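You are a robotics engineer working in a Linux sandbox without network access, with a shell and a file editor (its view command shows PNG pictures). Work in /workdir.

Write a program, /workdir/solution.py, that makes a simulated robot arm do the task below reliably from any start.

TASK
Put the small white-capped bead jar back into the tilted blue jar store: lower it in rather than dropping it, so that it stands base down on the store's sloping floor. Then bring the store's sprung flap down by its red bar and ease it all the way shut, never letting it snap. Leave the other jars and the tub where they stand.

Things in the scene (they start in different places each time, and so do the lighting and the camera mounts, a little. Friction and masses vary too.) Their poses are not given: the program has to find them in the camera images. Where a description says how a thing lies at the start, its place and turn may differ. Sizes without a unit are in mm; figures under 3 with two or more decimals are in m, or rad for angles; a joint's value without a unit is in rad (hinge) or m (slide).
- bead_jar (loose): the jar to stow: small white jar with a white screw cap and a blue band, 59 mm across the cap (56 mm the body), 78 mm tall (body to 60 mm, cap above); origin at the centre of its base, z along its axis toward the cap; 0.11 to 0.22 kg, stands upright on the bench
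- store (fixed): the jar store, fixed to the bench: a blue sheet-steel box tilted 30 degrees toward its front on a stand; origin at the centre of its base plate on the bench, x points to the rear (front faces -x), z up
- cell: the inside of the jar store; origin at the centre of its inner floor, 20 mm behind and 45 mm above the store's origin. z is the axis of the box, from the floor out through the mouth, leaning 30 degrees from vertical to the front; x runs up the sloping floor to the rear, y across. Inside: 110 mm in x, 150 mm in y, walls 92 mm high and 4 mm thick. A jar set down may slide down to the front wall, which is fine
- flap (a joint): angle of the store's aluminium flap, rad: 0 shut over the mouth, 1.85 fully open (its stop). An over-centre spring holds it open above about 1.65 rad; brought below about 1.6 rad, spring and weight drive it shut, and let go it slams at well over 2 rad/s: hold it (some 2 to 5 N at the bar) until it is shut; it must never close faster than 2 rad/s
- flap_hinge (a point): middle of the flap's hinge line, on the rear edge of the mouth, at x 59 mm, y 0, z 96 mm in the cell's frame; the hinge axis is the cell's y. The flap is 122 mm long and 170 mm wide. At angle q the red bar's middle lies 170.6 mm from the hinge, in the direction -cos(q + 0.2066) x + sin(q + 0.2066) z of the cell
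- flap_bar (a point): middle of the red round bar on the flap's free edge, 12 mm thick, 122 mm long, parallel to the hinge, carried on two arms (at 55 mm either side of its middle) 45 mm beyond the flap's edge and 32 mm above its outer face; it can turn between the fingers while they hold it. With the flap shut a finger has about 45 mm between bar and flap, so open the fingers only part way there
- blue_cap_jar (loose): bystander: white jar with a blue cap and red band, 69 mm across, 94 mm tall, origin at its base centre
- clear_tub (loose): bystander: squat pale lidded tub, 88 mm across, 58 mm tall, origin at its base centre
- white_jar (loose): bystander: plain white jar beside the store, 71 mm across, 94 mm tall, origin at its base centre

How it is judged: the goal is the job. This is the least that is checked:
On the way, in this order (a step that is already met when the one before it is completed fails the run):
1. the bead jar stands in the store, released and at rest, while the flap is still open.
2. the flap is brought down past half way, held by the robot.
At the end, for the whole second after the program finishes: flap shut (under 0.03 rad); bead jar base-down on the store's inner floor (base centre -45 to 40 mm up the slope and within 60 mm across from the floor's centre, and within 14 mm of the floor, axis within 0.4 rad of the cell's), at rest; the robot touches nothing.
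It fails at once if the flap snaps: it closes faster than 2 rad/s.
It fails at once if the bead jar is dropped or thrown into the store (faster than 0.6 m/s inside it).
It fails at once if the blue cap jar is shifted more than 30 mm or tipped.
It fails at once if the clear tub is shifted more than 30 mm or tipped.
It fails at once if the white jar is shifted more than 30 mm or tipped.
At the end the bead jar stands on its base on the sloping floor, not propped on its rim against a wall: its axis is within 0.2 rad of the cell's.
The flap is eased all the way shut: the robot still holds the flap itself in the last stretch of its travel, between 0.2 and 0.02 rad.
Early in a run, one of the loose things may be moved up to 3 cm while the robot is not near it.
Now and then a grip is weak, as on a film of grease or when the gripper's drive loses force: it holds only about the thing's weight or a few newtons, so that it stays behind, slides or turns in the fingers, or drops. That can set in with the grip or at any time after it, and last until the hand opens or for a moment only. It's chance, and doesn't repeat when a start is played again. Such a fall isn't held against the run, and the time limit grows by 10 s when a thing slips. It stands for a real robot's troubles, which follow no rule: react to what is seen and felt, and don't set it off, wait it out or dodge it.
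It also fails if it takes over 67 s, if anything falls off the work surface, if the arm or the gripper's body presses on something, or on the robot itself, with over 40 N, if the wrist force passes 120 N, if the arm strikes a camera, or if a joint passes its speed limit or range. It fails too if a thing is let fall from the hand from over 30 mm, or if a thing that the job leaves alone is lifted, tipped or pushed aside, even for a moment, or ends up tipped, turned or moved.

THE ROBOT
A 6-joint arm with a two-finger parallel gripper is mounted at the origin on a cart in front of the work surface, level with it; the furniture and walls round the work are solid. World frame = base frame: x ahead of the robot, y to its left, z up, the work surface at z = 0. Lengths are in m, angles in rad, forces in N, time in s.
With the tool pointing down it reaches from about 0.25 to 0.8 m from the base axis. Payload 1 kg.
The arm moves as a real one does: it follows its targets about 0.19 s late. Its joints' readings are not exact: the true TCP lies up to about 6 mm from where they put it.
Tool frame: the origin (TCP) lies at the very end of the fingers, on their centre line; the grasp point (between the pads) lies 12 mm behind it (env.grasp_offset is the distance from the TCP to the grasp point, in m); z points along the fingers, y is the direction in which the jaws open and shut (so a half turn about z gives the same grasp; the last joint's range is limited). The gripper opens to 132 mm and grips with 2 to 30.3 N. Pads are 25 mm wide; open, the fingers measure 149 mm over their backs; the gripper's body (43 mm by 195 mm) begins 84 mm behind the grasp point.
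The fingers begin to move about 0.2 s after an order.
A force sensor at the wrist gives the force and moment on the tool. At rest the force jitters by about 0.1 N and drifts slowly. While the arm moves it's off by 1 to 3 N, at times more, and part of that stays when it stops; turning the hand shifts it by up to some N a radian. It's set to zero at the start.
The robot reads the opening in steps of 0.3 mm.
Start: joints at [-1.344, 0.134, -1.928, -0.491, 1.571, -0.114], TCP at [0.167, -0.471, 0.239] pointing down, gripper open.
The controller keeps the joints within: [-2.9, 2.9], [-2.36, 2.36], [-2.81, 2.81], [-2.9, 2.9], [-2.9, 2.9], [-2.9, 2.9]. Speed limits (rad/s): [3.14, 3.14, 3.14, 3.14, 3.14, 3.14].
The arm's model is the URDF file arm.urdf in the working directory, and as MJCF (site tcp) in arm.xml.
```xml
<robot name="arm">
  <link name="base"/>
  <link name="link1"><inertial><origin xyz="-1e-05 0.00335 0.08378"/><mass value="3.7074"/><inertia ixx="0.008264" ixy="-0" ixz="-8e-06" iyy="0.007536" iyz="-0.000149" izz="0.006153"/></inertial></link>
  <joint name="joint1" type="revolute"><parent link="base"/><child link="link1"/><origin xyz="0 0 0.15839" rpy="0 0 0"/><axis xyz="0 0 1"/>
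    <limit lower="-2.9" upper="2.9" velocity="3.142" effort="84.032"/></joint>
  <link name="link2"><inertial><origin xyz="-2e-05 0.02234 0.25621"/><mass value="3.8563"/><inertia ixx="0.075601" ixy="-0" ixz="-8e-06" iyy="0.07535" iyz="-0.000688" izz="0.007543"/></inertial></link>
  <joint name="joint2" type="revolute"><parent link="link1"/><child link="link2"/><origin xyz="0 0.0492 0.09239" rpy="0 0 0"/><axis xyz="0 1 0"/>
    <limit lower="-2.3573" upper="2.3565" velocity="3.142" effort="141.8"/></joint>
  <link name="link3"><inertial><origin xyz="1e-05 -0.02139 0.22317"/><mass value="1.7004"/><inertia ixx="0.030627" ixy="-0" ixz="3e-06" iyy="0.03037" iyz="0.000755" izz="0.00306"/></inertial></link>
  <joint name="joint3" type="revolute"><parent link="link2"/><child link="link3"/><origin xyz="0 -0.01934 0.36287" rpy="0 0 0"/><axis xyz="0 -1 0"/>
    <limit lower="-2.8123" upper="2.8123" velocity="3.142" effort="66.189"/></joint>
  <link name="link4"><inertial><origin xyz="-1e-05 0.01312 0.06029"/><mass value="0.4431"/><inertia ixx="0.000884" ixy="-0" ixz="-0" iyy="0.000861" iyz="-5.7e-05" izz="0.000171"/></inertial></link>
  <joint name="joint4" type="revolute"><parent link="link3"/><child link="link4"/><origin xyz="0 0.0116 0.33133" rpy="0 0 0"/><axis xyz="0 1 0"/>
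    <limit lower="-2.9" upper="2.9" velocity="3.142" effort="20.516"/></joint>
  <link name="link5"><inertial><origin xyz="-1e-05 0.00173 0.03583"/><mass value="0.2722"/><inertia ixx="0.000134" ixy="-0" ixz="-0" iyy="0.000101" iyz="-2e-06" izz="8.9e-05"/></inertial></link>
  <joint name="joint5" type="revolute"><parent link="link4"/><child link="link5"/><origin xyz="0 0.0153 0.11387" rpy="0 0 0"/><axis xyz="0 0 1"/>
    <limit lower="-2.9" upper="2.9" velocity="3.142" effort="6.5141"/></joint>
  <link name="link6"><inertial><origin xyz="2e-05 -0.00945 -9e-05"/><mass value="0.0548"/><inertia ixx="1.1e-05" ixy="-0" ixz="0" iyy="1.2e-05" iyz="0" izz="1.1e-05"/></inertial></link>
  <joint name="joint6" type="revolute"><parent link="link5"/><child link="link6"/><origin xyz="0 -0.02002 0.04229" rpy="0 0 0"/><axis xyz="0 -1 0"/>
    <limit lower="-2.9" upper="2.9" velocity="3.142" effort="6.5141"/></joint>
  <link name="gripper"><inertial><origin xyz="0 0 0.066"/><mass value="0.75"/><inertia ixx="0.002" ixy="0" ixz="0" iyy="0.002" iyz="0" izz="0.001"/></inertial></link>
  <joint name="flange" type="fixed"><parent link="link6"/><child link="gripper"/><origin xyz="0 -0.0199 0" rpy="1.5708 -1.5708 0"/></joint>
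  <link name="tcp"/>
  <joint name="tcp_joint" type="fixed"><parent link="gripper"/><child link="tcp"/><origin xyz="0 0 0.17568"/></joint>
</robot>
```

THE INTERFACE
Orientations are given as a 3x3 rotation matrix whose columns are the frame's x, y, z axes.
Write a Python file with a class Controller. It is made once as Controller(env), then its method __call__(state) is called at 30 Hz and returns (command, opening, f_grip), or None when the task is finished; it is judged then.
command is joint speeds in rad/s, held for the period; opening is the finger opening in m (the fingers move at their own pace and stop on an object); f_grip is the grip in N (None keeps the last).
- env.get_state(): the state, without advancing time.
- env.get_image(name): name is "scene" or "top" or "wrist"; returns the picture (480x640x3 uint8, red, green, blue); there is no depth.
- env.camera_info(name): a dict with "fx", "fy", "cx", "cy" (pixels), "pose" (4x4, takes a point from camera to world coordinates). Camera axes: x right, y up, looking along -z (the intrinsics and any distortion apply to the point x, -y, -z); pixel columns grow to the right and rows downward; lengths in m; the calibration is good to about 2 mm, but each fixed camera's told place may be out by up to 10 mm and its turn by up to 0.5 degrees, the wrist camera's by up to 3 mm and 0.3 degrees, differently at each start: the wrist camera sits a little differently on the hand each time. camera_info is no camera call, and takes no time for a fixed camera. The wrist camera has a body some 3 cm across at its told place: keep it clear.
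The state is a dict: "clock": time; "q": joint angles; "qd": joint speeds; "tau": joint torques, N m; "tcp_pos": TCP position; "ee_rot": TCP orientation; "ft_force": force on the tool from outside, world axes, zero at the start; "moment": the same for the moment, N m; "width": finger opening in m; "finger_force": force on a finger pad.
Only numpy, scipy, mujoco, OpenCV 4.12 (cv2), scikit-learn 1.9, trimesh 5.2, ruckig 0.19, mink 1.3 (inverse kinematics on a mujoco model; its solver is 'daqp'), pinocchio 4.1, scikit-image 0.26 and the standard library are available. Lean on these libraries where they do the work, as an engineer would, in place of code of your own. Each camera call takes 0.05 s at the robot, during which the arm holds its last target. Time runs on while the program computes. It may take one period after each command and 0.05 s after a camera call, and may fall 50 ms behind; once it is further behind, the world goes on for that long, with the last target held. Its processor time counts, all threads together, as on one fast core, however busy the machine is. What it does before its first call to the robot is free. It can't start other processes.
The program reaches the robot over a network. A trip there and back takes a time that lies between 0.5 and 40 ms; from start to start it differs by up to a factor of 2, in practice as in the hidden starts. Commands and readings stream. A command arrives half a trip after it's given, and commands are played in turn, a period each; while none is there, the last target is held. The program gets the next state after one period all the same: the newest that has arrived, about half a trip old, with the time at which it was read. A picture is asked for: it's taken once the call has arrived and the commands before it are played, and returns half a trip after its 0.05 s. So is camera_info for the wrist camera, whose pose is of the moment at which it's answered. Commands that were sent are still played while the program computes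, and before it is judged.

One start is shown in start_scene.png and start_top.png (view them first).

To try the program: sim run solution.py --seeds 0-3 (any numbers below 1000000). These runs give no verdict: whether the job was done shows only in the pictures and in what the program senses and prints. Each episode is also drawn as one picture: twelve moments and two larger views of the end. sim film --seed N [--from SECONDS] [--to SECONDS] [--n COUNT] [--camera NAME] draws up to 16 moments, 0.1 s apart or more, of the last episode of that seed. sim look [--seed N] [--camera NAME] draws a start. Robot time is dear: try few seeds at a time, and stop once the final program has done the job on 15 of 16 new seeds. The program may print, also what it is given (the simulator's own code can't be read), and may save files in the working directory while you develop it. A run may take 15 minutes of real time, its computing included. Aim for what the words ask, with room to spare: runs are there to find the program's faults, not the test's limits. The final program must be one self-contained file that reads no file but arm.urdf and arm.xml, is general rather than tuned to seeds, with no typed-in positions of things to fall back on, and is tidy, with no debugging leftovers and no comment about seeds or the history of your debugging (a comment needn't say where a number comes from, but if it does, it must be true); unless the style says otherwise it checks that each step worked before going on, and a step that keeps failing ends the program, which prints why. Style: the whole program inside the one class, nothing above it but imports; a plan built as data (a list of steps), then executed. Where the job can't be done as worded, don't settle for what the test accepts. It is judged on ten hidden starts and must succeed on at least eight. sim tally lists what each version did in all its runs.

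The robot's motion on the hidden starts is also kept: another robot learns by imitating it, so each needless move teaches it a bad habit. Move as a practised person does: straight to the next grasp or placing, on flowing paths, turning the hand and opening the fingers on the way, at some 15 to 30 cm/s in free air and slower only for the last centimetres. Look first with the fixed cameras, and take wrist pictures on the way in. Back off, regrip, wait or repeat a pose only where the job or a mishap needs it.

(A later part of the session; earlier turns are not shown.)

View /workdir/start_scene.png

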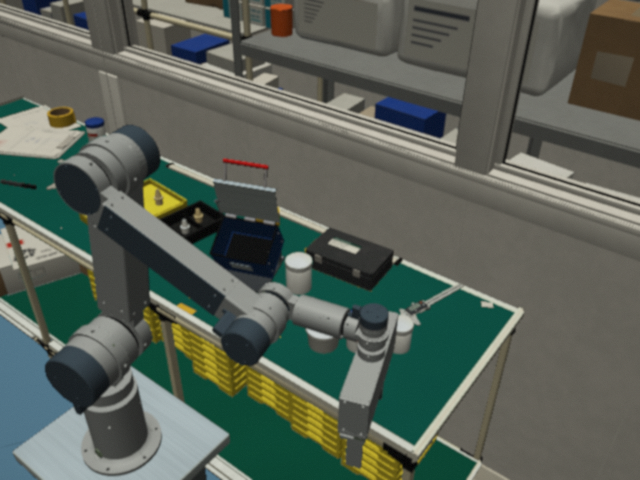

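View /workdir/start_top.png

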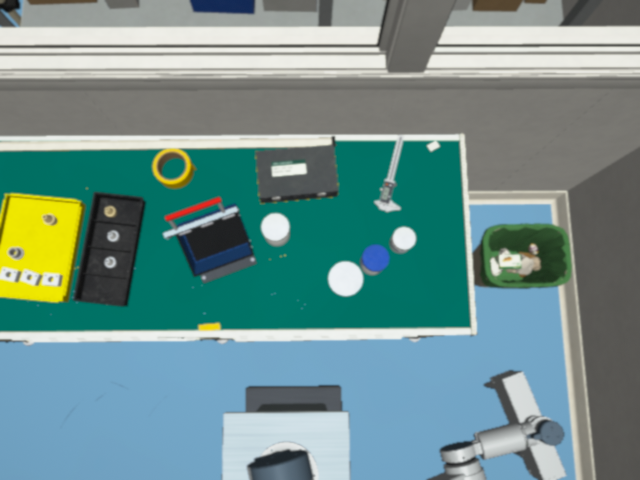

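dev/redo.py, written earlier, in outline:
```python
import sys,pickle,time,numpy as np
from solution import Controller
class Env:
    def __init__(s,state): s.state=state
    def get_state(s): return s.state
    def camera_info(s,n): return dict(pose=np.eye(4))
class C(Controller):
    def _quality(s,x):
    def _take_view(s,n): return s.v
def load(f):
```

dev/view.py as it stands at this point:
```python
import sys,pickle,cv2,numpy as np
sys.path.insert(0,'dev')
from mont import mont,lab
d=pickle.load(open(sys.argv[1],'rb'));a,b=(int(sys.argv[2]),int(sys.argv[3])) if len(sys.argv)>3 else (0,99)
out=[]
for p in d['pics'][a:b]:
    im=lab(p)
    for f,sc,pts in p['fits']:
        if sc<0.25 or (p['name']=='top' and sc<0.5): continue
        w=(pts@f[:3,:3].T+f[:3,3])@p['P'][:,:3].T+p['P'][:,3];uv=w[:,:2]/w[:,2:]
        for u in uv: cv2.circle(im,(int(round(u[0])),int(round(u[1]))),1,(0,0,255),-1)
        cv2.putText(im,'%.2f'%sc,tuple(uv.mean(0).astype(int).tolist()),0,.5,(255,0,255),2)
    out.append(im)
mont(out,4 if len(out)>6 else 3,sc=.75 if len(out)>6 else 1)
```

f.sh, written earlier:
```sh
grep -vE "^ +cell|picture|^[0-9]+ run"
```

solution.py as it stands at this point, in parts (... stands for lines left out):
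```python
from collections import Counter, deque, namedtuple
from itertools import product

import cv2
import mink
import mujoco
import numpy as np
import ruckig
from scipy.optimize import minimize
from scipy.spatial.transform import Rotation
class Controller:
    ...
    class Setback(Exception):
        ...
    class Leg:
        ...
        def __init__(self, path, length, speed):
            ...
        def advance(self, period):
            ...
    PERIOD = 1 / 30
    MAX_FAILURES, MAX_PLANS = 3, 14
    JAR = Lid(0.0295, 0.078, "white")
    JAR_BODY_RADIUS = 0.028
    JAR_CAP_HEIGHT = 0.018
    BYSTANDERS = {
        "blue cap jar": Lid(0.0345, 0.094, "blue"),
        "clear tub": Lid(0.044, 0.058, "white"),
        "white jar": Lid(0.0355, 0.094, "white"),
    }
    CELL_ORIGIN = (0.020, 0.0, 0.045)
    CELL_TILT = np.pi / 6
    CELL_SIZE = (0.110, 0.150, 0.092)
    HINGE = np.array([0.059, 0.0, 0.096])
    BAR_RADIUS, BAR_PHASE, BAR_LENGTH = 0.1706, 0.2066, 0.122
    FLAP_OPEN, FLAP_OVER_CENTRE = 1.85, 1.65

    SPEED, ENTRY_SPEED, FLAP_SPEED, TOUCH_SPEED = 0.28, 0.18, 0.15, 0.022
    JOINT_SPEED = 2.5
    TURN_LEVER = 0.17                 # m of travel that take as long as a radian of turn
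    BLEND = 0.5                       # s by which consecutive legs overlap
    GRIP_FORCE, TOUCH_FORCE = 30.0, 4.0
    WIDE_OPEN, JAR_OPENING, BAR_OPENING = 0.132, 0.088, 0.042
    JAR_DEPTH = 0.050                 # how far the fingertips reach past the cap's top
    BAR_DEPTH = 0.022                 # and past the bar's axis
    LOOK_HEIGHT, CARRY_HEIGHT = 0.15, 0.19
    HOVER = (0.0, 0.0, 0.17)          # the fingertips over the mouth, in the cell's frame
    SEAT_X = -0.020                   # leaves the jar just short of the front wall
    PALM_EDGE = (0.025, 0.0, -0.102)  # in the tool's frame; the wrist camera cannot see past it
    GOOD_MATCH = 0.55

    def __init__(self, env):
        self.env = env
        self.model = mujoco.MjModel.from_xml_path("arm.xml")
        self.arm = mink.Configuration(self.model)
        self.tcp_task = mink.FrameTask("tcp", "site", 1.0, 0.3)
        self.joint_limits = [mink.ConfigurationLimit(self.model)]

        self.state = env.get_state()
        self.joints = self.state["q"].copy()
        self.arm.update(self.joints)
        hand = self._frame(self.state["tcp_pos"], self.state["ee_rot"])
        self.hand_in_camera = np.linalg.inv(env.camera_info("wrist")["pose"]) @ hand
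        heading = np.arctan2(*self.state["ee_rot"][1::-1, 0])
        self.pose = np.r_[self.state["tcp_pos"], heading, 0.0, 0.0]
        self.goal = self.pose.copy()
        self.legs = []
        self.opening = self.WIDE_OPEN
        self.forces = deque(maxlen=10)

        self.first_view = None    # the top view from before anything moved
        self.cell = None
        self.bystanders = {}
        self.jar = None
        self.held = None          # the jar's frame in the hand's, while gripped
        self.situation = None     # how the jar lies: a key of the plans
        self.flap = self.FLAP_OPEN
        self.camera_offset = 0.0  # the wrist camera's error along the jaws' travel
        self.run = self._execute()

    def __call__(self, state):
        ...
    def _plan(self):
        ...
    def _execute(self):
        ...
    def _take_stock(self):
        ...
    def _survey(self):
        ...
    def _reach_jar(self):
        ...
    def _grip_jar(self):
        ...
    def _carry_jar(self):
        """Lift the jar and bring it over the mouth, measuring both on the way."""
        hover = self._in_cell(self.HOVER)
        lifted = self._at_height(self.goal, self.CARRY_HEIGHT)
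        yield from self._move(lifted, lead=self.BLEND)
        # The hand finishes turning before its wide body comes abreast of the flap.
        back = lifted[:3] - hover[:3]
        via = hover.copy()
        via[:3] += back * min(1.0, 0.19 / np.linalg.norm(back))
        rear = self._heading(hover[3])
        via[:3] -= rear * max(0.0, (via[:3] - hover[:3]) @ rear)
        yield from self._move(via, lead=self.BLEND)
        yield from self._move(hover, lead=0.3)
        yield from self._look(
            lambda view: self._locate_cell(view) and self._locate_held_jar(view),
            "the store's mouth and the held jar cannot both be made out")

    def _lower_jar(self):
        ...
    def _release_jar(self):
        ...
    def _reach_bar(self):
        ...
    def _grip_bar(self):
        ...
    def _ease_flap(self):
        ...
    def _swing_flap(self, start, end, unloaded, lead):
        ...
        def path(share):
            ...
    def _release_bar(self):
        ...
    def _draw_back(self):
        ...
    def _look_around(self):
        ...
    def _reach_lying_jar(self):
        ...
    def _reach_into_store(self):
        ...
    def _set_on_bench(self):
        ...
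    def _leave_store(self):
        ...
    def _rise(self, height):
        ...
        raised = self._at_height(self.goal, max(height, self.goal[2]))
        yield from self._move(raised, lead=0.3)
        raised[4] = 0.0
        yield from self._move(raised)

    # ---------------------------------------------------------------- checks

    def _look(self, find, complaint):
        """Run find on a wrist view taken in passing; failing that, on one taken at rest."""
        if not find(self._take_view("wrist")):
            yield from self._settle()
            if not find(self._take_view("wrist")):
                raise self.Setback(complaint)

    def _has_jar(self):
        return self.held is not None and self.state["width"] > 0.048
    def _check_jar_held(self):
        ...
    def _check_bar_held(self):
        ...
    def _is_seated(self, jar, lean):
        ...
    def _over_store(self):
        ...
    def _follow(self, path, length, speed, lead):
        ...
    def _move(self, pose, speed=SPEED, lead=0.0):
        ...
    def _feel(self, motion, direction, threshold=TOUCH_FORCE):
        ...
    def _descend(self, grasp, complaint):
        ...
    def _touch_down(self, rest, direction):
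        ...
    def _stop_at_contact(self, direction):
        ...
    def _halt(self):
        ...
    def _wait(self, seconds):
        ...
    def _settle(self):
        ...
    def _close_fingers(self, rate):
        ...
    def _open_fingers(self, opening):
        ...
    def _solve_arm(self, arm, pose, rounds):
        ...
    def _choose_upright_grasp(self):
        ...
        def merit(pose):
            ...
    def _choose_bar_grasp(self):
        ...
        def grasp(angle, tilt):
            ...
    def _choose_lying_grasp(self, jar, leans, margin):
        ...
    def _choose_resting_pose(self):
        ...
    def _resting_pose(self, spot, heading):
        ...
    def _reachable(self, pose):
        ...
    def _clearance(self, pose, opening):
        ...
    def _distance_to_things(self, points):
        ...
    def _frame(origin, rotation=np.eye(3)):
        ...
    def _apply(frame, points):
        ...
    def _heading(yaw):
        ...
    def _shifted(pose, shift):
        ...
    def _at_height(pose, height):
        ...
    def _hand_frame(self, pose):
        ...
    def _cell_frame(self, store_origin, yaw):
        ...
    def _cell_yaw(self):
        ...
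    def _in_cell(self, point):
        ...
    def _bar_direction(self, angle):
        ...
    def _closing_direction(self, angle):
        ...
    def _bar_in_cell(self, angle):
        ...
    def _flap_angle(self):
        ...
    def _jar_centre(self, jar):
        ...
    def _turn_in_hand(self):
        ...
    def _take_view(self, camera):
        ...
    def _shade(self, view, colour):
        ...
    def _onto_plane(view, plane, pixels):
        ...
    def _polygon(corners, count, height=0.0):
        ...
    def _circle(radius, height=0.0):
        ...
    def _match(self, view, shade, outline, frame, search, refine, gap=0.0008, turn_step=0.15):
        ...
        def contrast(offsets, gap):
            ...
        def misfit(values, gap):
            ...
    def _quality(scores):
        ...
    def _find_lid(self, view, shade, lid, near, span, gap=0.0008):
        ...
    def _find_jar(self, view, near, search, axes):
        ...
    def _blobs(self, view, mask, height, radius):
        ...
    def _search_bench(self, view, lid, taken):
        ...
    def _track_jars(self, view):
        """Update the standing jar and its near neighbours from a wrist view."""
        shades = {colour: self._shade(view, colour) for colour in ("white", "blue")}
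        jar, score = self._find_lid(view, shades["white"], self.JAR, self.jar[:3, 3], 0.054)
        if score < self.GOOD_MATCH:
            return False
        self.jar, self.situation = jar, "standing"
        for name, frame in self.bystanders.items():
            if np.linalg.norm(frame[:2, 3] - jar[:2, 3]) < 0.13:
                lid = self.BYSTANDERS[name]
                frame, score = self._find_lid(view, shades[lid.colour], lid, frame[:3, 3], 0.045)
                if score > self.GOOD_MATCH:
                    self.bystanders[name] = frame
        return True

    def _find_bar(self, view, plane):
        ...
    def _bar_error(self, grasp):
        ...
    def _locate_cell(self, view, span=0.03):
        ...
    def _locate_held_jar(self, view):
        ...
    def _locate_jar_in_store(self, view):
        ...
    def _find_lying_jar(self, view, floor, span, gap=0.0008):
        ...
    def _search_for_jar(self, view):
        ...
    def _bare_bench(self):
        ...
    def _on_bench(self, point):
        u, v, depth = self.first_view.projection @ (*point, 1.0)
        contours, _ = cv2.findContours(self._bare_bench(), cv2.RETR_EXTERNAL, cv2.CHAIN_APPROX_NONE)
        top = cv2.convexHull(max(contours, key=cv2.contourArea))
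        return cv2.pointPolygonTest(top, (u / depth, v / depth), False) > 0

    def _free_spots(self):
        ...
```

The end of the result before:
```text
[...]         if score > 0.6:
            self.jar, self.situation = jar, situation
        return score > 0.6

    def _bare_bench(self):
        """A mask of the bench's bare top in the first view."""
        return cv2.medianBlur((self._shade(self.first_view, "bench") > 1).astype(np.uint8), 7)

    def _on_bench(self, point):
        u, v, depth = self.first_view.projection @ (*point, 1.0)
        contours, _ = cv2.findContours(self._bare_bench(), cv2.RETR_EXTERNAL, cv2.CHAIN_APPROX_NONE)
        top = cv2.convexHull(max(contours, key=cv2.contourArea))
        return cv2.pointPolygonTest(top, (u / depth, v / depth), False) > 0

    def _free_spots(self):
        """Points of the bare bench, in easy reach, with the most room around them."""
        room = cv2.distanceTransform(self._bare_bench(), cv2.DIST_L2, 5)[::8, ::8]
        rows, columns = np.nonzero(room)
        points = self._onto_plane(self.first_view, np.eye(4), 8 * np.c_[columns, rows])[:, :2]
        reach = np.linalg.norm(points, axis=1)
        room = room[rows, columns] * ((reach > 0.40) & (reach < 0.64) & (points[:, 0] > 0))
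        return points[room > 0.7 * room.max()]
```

```bash
cd /workdir; sed -i 's/return cv2.pointPolygonTest(top, (u \/ depth, v \/ depth), False) > 0/return cv2.pointPolygonTest(top, (u \/ depth, v \/ depth), True) > 3/' solution.py; cat solution.py dev/wrap.py > dev/iG.py; cat >> dev/iG.py <<'E'
    hacked=False
    def _lower_jar(s):
        if s.hacked:
            yield from super()._lower_jar(); return
        s.hacked=True
        p=s._in_cell((0.012,0.01,0.14)); p[4]=1.05
        yield from s._move(p)
        p=s._in_cell((0.022,0.01,0.062)); p[4]=1.05
        yield from s._move(p,0.12); yield from s._wait(.3)
        s.opening=0.09; yield from s._wait(.8); s.held=None
        raise s.Setback('injected')
E
sim run dev/iG.py --seeds 17-17 | bash dev/f.sh
```

```text
seed 17: ran (19.16 s)
  peaks (forces smoothed over 0.04 s; joint_speed as a share of its limit): {'wrist_N': 23.26, 'joint_speed': 0.64}
  printed:
    'lower the jar' failed: injected.
    The jar stands in the store and the flap is shut.
    0.00 survey the bench
    0.00 reach for the jar
    2.58 grip the jar
    3.01 carry the jar
       held True [ -1.3  -2.  -41.5] turn -0.00
    5.74 lower the jar
    8.77 look around
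       instore True stowed cap [-26.1   4.3  78.3] lean 0.011
    10.60 reach for the bar
       bar err [ 4.5 -0.2 -0. ]
    12.74 grip the bar
    13.34 ease the flap shut
    16.54 let go of the bar
       shut at 0.002 tilt 0.80
       bar err [ 5.3 -1.1 -0. ]
    data/run_15843142.pkl
```

```bash
cd /workdir; sim run solution.py --seeds 1000-1007
```

```text
seed 1000: ran (17.17 s)
  peaks (forces smoothed over 0.04 s; joint_speed as a share of its limit): {'wrist_N': 26.06, 'joint_speed': 0.53}
  printed:
    The jar stands in the store and the flap is shut.
seed 1001: ran (17.41 s)
  peaks (forces smoothed over 0.04 s; joint_speed as a share of its limit): {'wrist_N': 29.84, 'joint_speed': 0.56}
  printed:
    The jar stands in the store and the flap is shut.
seed 1002: ran (17.11 s)
  peaks (forces smoothed over 0.04 s; joint_speed as a share of its limit): {'wrist_N': 31.59, 'joint_speed': 0.54}
  printed:
    The jar stands in the store and the flap is shut.
seed 1003: ran (16.83 s)
  peaks (forces smoothed over 0.04 s; joint_speed as a share of its limit): {'wrist_N': 24.78, 'joint_speed': 0.56}
  printed:
    The jar stands in the store and the flap is shut.
seed 1004: ran (16.84 s)
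  peaks (forces smoothed over 0.04 s; joint_speed as a share of its limit): {'wrist_N': 31.79, 'joint_speed': 0.54}
  printed:
    The jar stands in the store and the flap is shut.
seed 1005: ran (17.34 s)
  peaks (forces smoothed over 0.04 s; joint_speed as a share of its limit): {'wrist_N': 33.55, 'joint_speed': 0.55}
  printed:
    The jar stands in the store and the flap is shut.
seed 1006: ran (17.17 s)
  peaks (forces smoothed over 0.04 s; joint_speed as a share of its limit): {'wrist_N': 29.69, 'joint_speed': 0.54}
  printed:
    The jar stands in the store and the flap is shut.
seed 1007: ran (16.84 s)
  peaks (forces smoothed over 0.04 s; joint_speed as a share of its limit): {'wrist_N': 30.71, 'joint_speed': 0.53}
  printed:
    The jar stands in the store and the flap is shut.
seed 1000 drawn, picture: /workdir/pics/film_35_1000.png
seed 1001 drawn, picture: /workdir/pics/film_35_1001.png
seed 1002 drawn, picture: /workdir/pics/film_35_1002.png
seed 1003 drawn, picture: /workdir/pics/film_35_1003.png
seed 1004 drawn, picture: /workdir/pics/film_35_1004.png
seed 1005 drawn, picture: /workdir/pics/film_35_1005.png
seed 1006 drawn, picture: /workdir/pics/film_35_1006.png
seed 1007 drawn, picture: /workdir/pics/film_35_1007.png
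8 run
```

```bash
cd /workdir; sim run solution.py --seeds 1008-1015 | grep -v picture; python - <<'E'
import cv2,glob,numpy as np
fs=sorted(glob.glob('pics/film_*_10[01][0-9].png'),key=lambda f:f[-8:]);print(len(fs))
out=[]
for f in fs:
    im=cv2.imread(f);e=im[675:]
    s=f[-8:-4];import subprocess
    l=subprocess.run(['sim','look','--seed',s,'--camera','top'],capture_output=True,text=True).stdout.split()[1]
    a=cv2.resize(cv2.imread(l),(600,450));b=e[:,600:]
    t=np.hstack([a[110:330,90:480],b[110:330,90:480],cv2.resize(e[:,:600],(293,220))]);cv2.putText(t,s,(3,15),0,.6,(0,255,255),2);out.append(cv2.resize(t,None,fx=.9,fy=.9))
cv2.imwrite('m.png',np.hstack([np.vstack(out[:8]),np.vstack(out[8:])]))
E
```

View /workdir/m.png

```text
seed 1008: ran (16.94 s)
  peaks (forces smoothed over 0.04 s; joint_speed as a share of its limit): {'wrist_N': 35.61, 'joint_speed': 0.58}
  printed:
    The jar stands in the store and the flap is shut.
seed 1009: ran (16.93 s)
  peaks (forces smoothed over 0.04 s; joint_speed as a share of its limit): {'wrist_N': 31.19, 'joint_speed': 0.53}
  printed:
    The jar stands in the store and the flap is shut.
seed 1010: ran (16.75 s)
  peaks (forces smoothed over 0.04 s; joint_speed as a share of its limit): {'wrist_N': 32.71, 'joint_speed': 0.57}
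  printed:
    The jar stands in the store and the flap is shut.
seed 1011: ran (26.18 s)
  peaks (forces smoothed over 0.04 s; joint_speed as a share of its limit): {'wrist_N': 30.7, 'joint_speed': 0.59}
  printed:
    'carry the jar' failed: the store's mouth and the held jar cannot both be made out.
    The jar stands in the store and the flap is shut.
seed 1012: ran (16.87 s)
  peaks (forces smoothed over 0.04 s; joint_speed as a share of its limit): {'wrist_N': 30.42, 'joint_speed': 0.57}
  printed:
    The jar stands in the store and the flap is shut.
seed 1013: ran (16.77 s)
  peaks (forces smoothed over 0.04 s; joint_speed as a share of its limit): {'wrist_N': 26.9, 'joint_speed': 0.53}
  printed:
    The jar stands in the store and the flap is shut.
seed 1014: ran (17.05 s)
  peaks (forces smoothed over 0.04 s; joint_speed as a share of its limit): {'wrist_N': 35.15, 'joint_speed': 0.57}
  printed:
    The jar stands in the store and the flap is shut.
seed 1015: ran (17.07 s)
  peaks (forces smoothed over 0.04 s; joint_speed as a share of its limit): {'wrist_N': 28.61, 'joint_speed': 0.53}
  printed:
    The jar stands in the store and the flap is shut.
8 run
16
```

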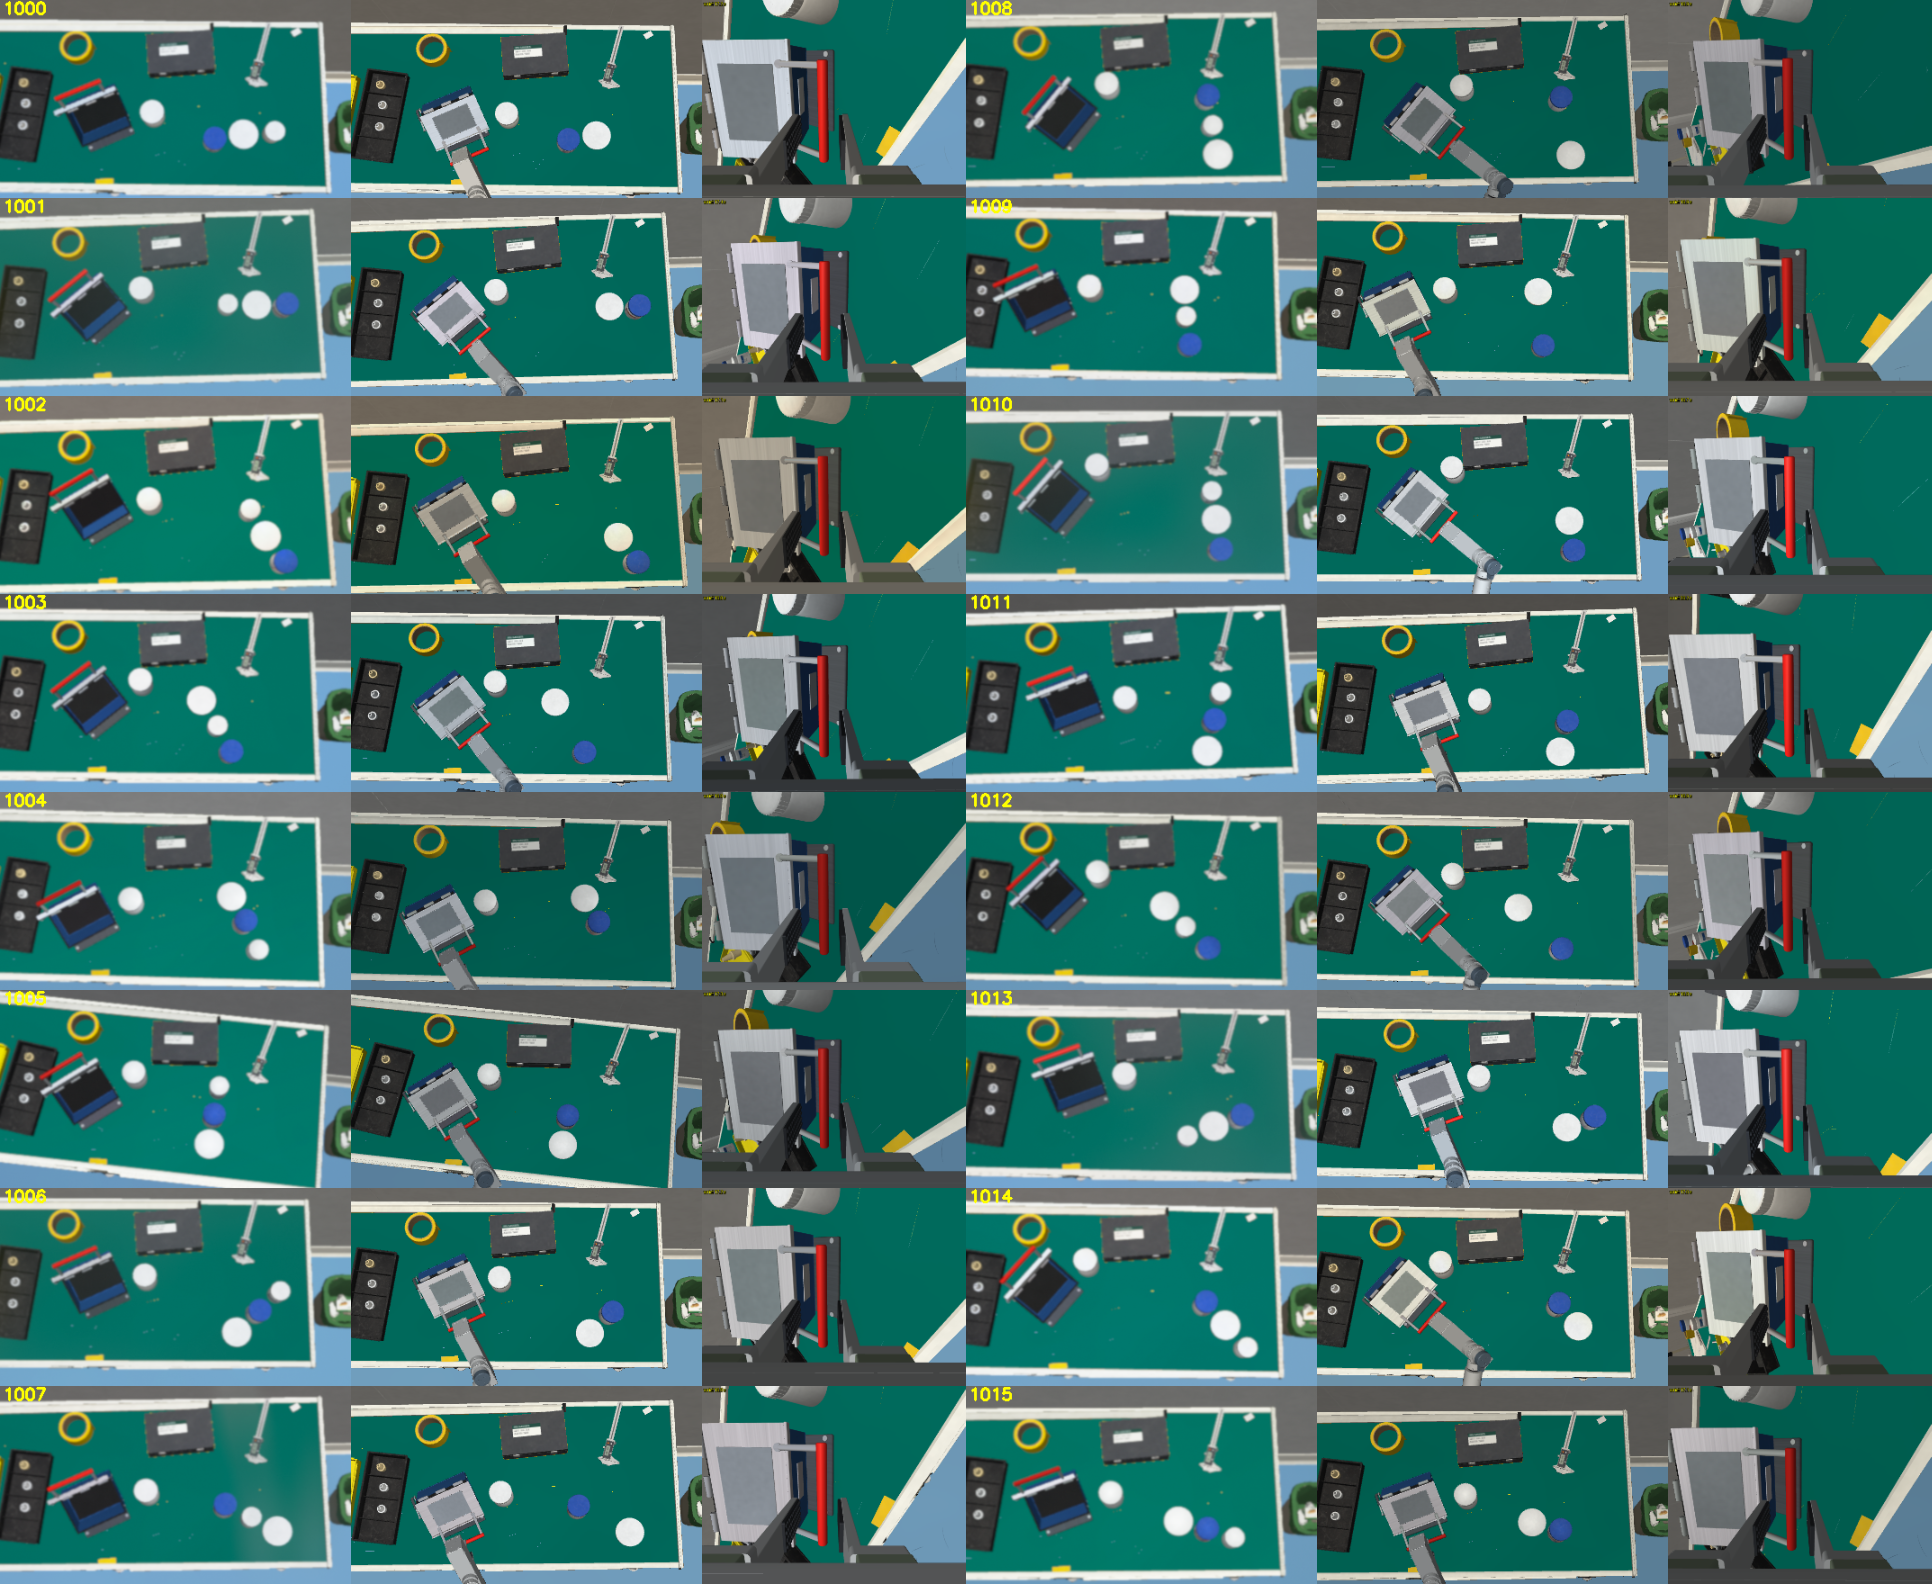

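```bash
cd /workdir; sim film --seed 1011 --from 3.2 --to 8 --n 12 --camera wrist; sim tally solution.py
```

```text
picture: /workdir/pics/part_3_1011.png
versions 1-5: 15 runs
version 6, dev/iA.py: 1 runs, on seeds 9; peak wrist force 23 N, highest fall 1 mm, largest shift of a thing to be left alone 0 mm
version 7, dev/iB.py: 1 runs, on seeds 10; peak wrist force 15 N, highest fall 103 mm, largest shift of a thing to be left alone 7 mm
version 8, dev/iC.py: 1 runs, on seeds 11; peak wrist force 3 N, highest fall 722 mm, largest shift of a thing to be left alone 0 mm
version 9, dev/iD.py: 1 runs, on seeds 12; peak wrist force 24 N, highest fall 0 mm, largest shift of a thing to be left alone 0 mm
version 10, dev/iB.py: 1 runs, on seeds 10; peak wrist force 23 N, highest fall 103 mm, largest shift of a thing to be left alone 9 mm
version 11, dev/iC.py: 1 runs, on seeds 11; peak wrist force 56 N, highest fall 37 mm, largest shift of a thing to be left alone 0 mm
version 12, dev/iD.py: 1 runs, on seeds 12; peak wrist force 37 N, highest fall 1 mm, largest shift of a thing to be left alone 0 mm
version 13, dev/iC.py: 2 runs, on seeds 13-14; peak wrist force 59 N, highest fall 52 mm, largest shift of a thing to be left alone 0 mm
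version 14, dev/iE.py: 1 runs, on seeds 15; peak wrist force 55 N, highest fall 1 mm, largest shift of a thing to be left alone 0 mm
version 15, dev/iF.py: 1 runs, on seeds 16; peak wrist force 34 N, highest fall 72 mm, largest shift of a thing to be left alone 0 mm
version 16, dev/iG.py: 1 runs, on seeds 17; peak wrist force 23 N, highest fall 11 mm, largest shift of a thing to be left alone 0 mm
version 17, solution.py as it stands: 16 runs, on seeds 1000-1015; peak wrist force 36 N, highest fall 1 mm, largest shift of a thing to be left alone 0 mm
```

View /workdir/pics/part_3_1011.png

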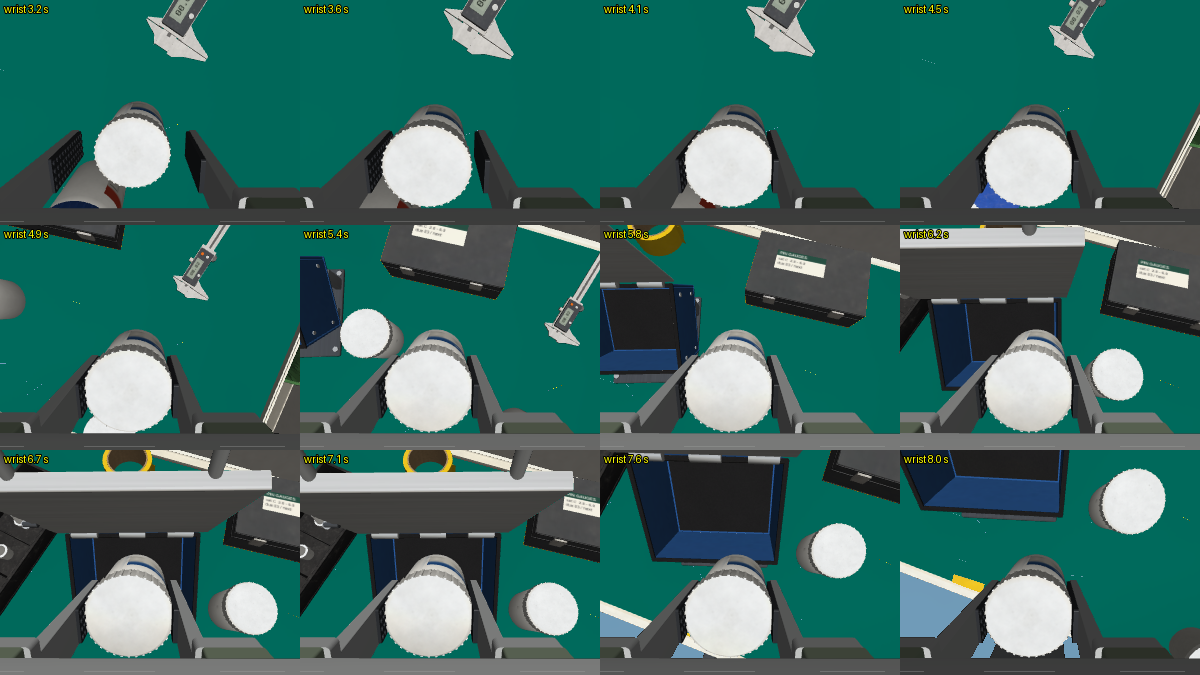

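```bash
cd /workdir; cat > dev/cm.py <<'E'
import sys,glob;sys.path.insert(0,'dev')
from redo import *
for f in sorted(glob.glob('data/run_*.pkl')):
    d,c=load(f);P=d['pics'];setpic(c,P[0]);list(c._survey());cell=c.cell.copy();j=c.jar.copy();b=dict(c.bystanders)
    c.v=c.View(P[1]['im'],P[1]['P'],P[1]['hand']);c._track_jars(c.v)
    sh=[(c.jar-j)[:2,3]]+[(c.bystanders[n]-b[n])[:2,3] for n in b if c.bystanders[n] is not b[n]]
    p=[p for p in P if p['tag']=='carry the jar']
    if not p: continue
    p=p[0];c.cell=cell.copy();c._locate_cell(c.View(p['im'],p['P'],p['hand']))
    print(f[9:17],'cell',((c.cell-cell)[:2,3]*1e3).round(0),'lids',[(x*1e3).round(0).tolist() for x in sh])
E
OMP_NUM_THREADS=1 python dev/cm.py
```

```text
14786906 cell [ 5. -8.] lids [[9.0, -10.0], [12.0, -13.0], [9.0, -10.0]]
14807772 cell [-11.   1.] lids [[-5.0, 2.0], [-5.0, 0.0]]
14970747 cell [-3. 11.] lids [[-1.0, 11.0], [0.0, 6.0], [-1.0, 13.0]]
14974275 cell [-11.  -1.] lids [[-7.0, -2.0], [-9.0, -3.0]]
14995309 cell [1. 6.] lids [[4.0, -1.0], [9.0, 0.0], [4.0, -1.0]]
14996597 cell [7. 2.] lids [[9.0, -9.0]]
15127276 cell [1. 5.] lids [[1.0, 2.0], [1.0, 4.0], [1.0, 1.0]]
15127337 cell [1. 6.] lids [[6.0, 1.0], [11.0, 1.0], [6.0, 1.0]]
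15127998 cell [-3. 10.] lids [[1.0, 8.0], [3.0, 5.0], [-0.0, 9.0]]
15129129 cell [1. 2.] lids [[1.0, 4.0], [2.0, 2.0]]
15227398 cell [-11.  -4.] lids [[-10.0, -4.0], [-10.0, -2.0]]
15287861 cell [10.  4.] lids [[12.0, 1.0], [14.0, 3.0]]
15302675 cell [-2. -1.] lids [[1.0, -5.0], [4.0, -4.0], [2.0, -7.0]]
15508505 cell [-2.  4.] lids [[4.0, -2.0], [4.0, -2.0], [5.0, -4.0]]
15525279 cell [10.  4.] lids [[12.0, 1.0], [14.0, 3.0]]
15544160 cell [-2. -1.] lids [[1.0, -5.0], [4.0, -4.0], [2.0, -7.0]]
15594098 cell [-13.  -8.] lids [[-11.0, -7.0], [-13.0, -7.0]]
15594400 cell [ 2. -8.] lids [[0.0, -9.0], [-0.0, -7.0], [1.0, -11.0]]
15610374 cell [-4.  1.] lids [[5.0, 0.0], [5.0, -3.0], [2.0, -0.0]]
15641239 cell [4. 9.] lids [[7.0, 11.0], [9.0, 7.0], [7.0, 11.0]]
15843142 cell [ 9. -3.] lids [[14.0, -4.0], [14.0, -7.0]]
```

```bash
cd /workdir; python - <<'E'
s=open('solution.py').read()
def rep(a,b,n=1):
    global s
    assert s.count(a)==1,a
    s=s.replace(a,b)
rep("from itertools import product","from itertools import combinations, product")
rep("HOVER = (0.0, 0.0, 0.17)          #","HOVER = (-0.008, 0.0, 0.17)       #")
rep("0.15, 0.022","0.15, 0.018")
rep('''        self.jar, self.situation = jar, "standing"
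        for name, frame in self.bystanders.items():
            if np.linalg.norm(frame[:2, 3] - jar[:2, 3]) < 0.13:
                lid = self.BYSTANDERS[name]
                frame, score = self._find_lid(view, shades[lid.colour], lid, frame[:3, 3], 0.045)
                if score > self.GOOD_MATCH:
                    self.bystanders[name] = frame
        return True
''','''        shifts, seen = [(jar - self.jar)[:3, 3]], {}
        for name, known in self.bystanders.items():
            if np.linalg.norm(known[:2, 3] - jar[:2, 3]) < 0.13:
                lid = self.BYSTANDERS[name]
                frame, score = self._find_lid(view, shades[lid.colour], lid, known[:3, 3], 0.045)
                if score > self.GOOD_MATCH:
                    seen[name] = frame
                    shifts.append((frame - known)[:3, 3])
        if not self.survey_corrected:
            self._correct_survey(shifts)
        self.bystanders.update(seen)
        self.jar, self.situation = jar, "standing"
        return True

    def _correct_survey(self, shifts):
        """Apply a shift that two lids share, which is the top camera's error, to all it saw."""
        shared = [(a + b) / 2 for a, b in combinations(shifts, 2) if np.linalg.norm(a - b) < 0.008]
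        if shared:
            for frame in (self.cell, *self.bystanders.values()):
                frame[:3, 3] += np.mean(shared, axis=0)
        self.survey_corrected = True
''')
rep('''        self.cell = None
''','''        self.survey_corrected = False
        self.cell = None
''')
rep('''    def _look(self, find, complaint):
        """Run find on a wrist view taken in passing; failing that, on one taken at rest."""
        if not find(self._take_view("wrist")):
''','''    def _look(self, find, complaint, vantage=None):
        """Run find on a wrist view taken in passing; failing that, on one taken at rest."""
        if not find(self._take_view("wrist")):
            if vantage is not None:
                yield from self._move(vantage)
''')
rep('''            "the store's mouth and the held jar cannot both be made out")''','''            "the store's mouth and the held jar cannot both be made out",
            vantage=self._shifted(hover, -0.035 * self.cell[:3, 0]))''')
open('solution.py','w').write(s)
E
awk 'length>100{print FILENAME": "FNR": "length}' solution.py; cat solution.py dev/wrap.py > dev/t.py; sim run dev/t.py --seeds 1011-1011
```

```text
seed 1011: ran (17.37 s)
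  peaks (forces smoothed over 0.04 s; joint_speed as a share of its limit): {'wrist_N': 26.91, 'joint_speed': 0.53}
  printed:
    The jar stands in the store and the flap is shut.
    0.00 survey the bench
    0.00 reach for the jar
    3.27 grip the jar
    3.71 carry the jar
       cell True [0.593 0.211 0.038] yaw 0.34 shift [-3.6  3.  -6.6] dyaw 0.004 score 0.66
       held True [ -0.8  -1.8 -40. ] turn -0.01
    6.14 lower the jar
       held True [ -0.5  -1.7 -40.3] turn -0.02
    7.92 release the jar
       cell True [0.593 0.211 0.038] yaw 0.35 shift [ 0.2 -0.3 -0.8] dyaw 0.001 score 0.83
       instore True stowed cap [-26.3  -0.3  77.3] lean 0.009
    8.94 reach for the bar
       bar err [ 1.8 -4.3  0. ]
    11.08 grip the bar
    11.68 ease the flap shut
    14.75 let go of the bar
       shut at 0.008 tilt 0.60
       bar err [ 2.8 -1.6  0. ]
    data/run_16051008.pkl
seed 1011 drawn, picture: /workdir/pics/film_44_1011.png
1 run
```

```bash
cd /workdir; python dev/view.py data/run_16051008.pkl 2 5
```

View /workdir/m.png

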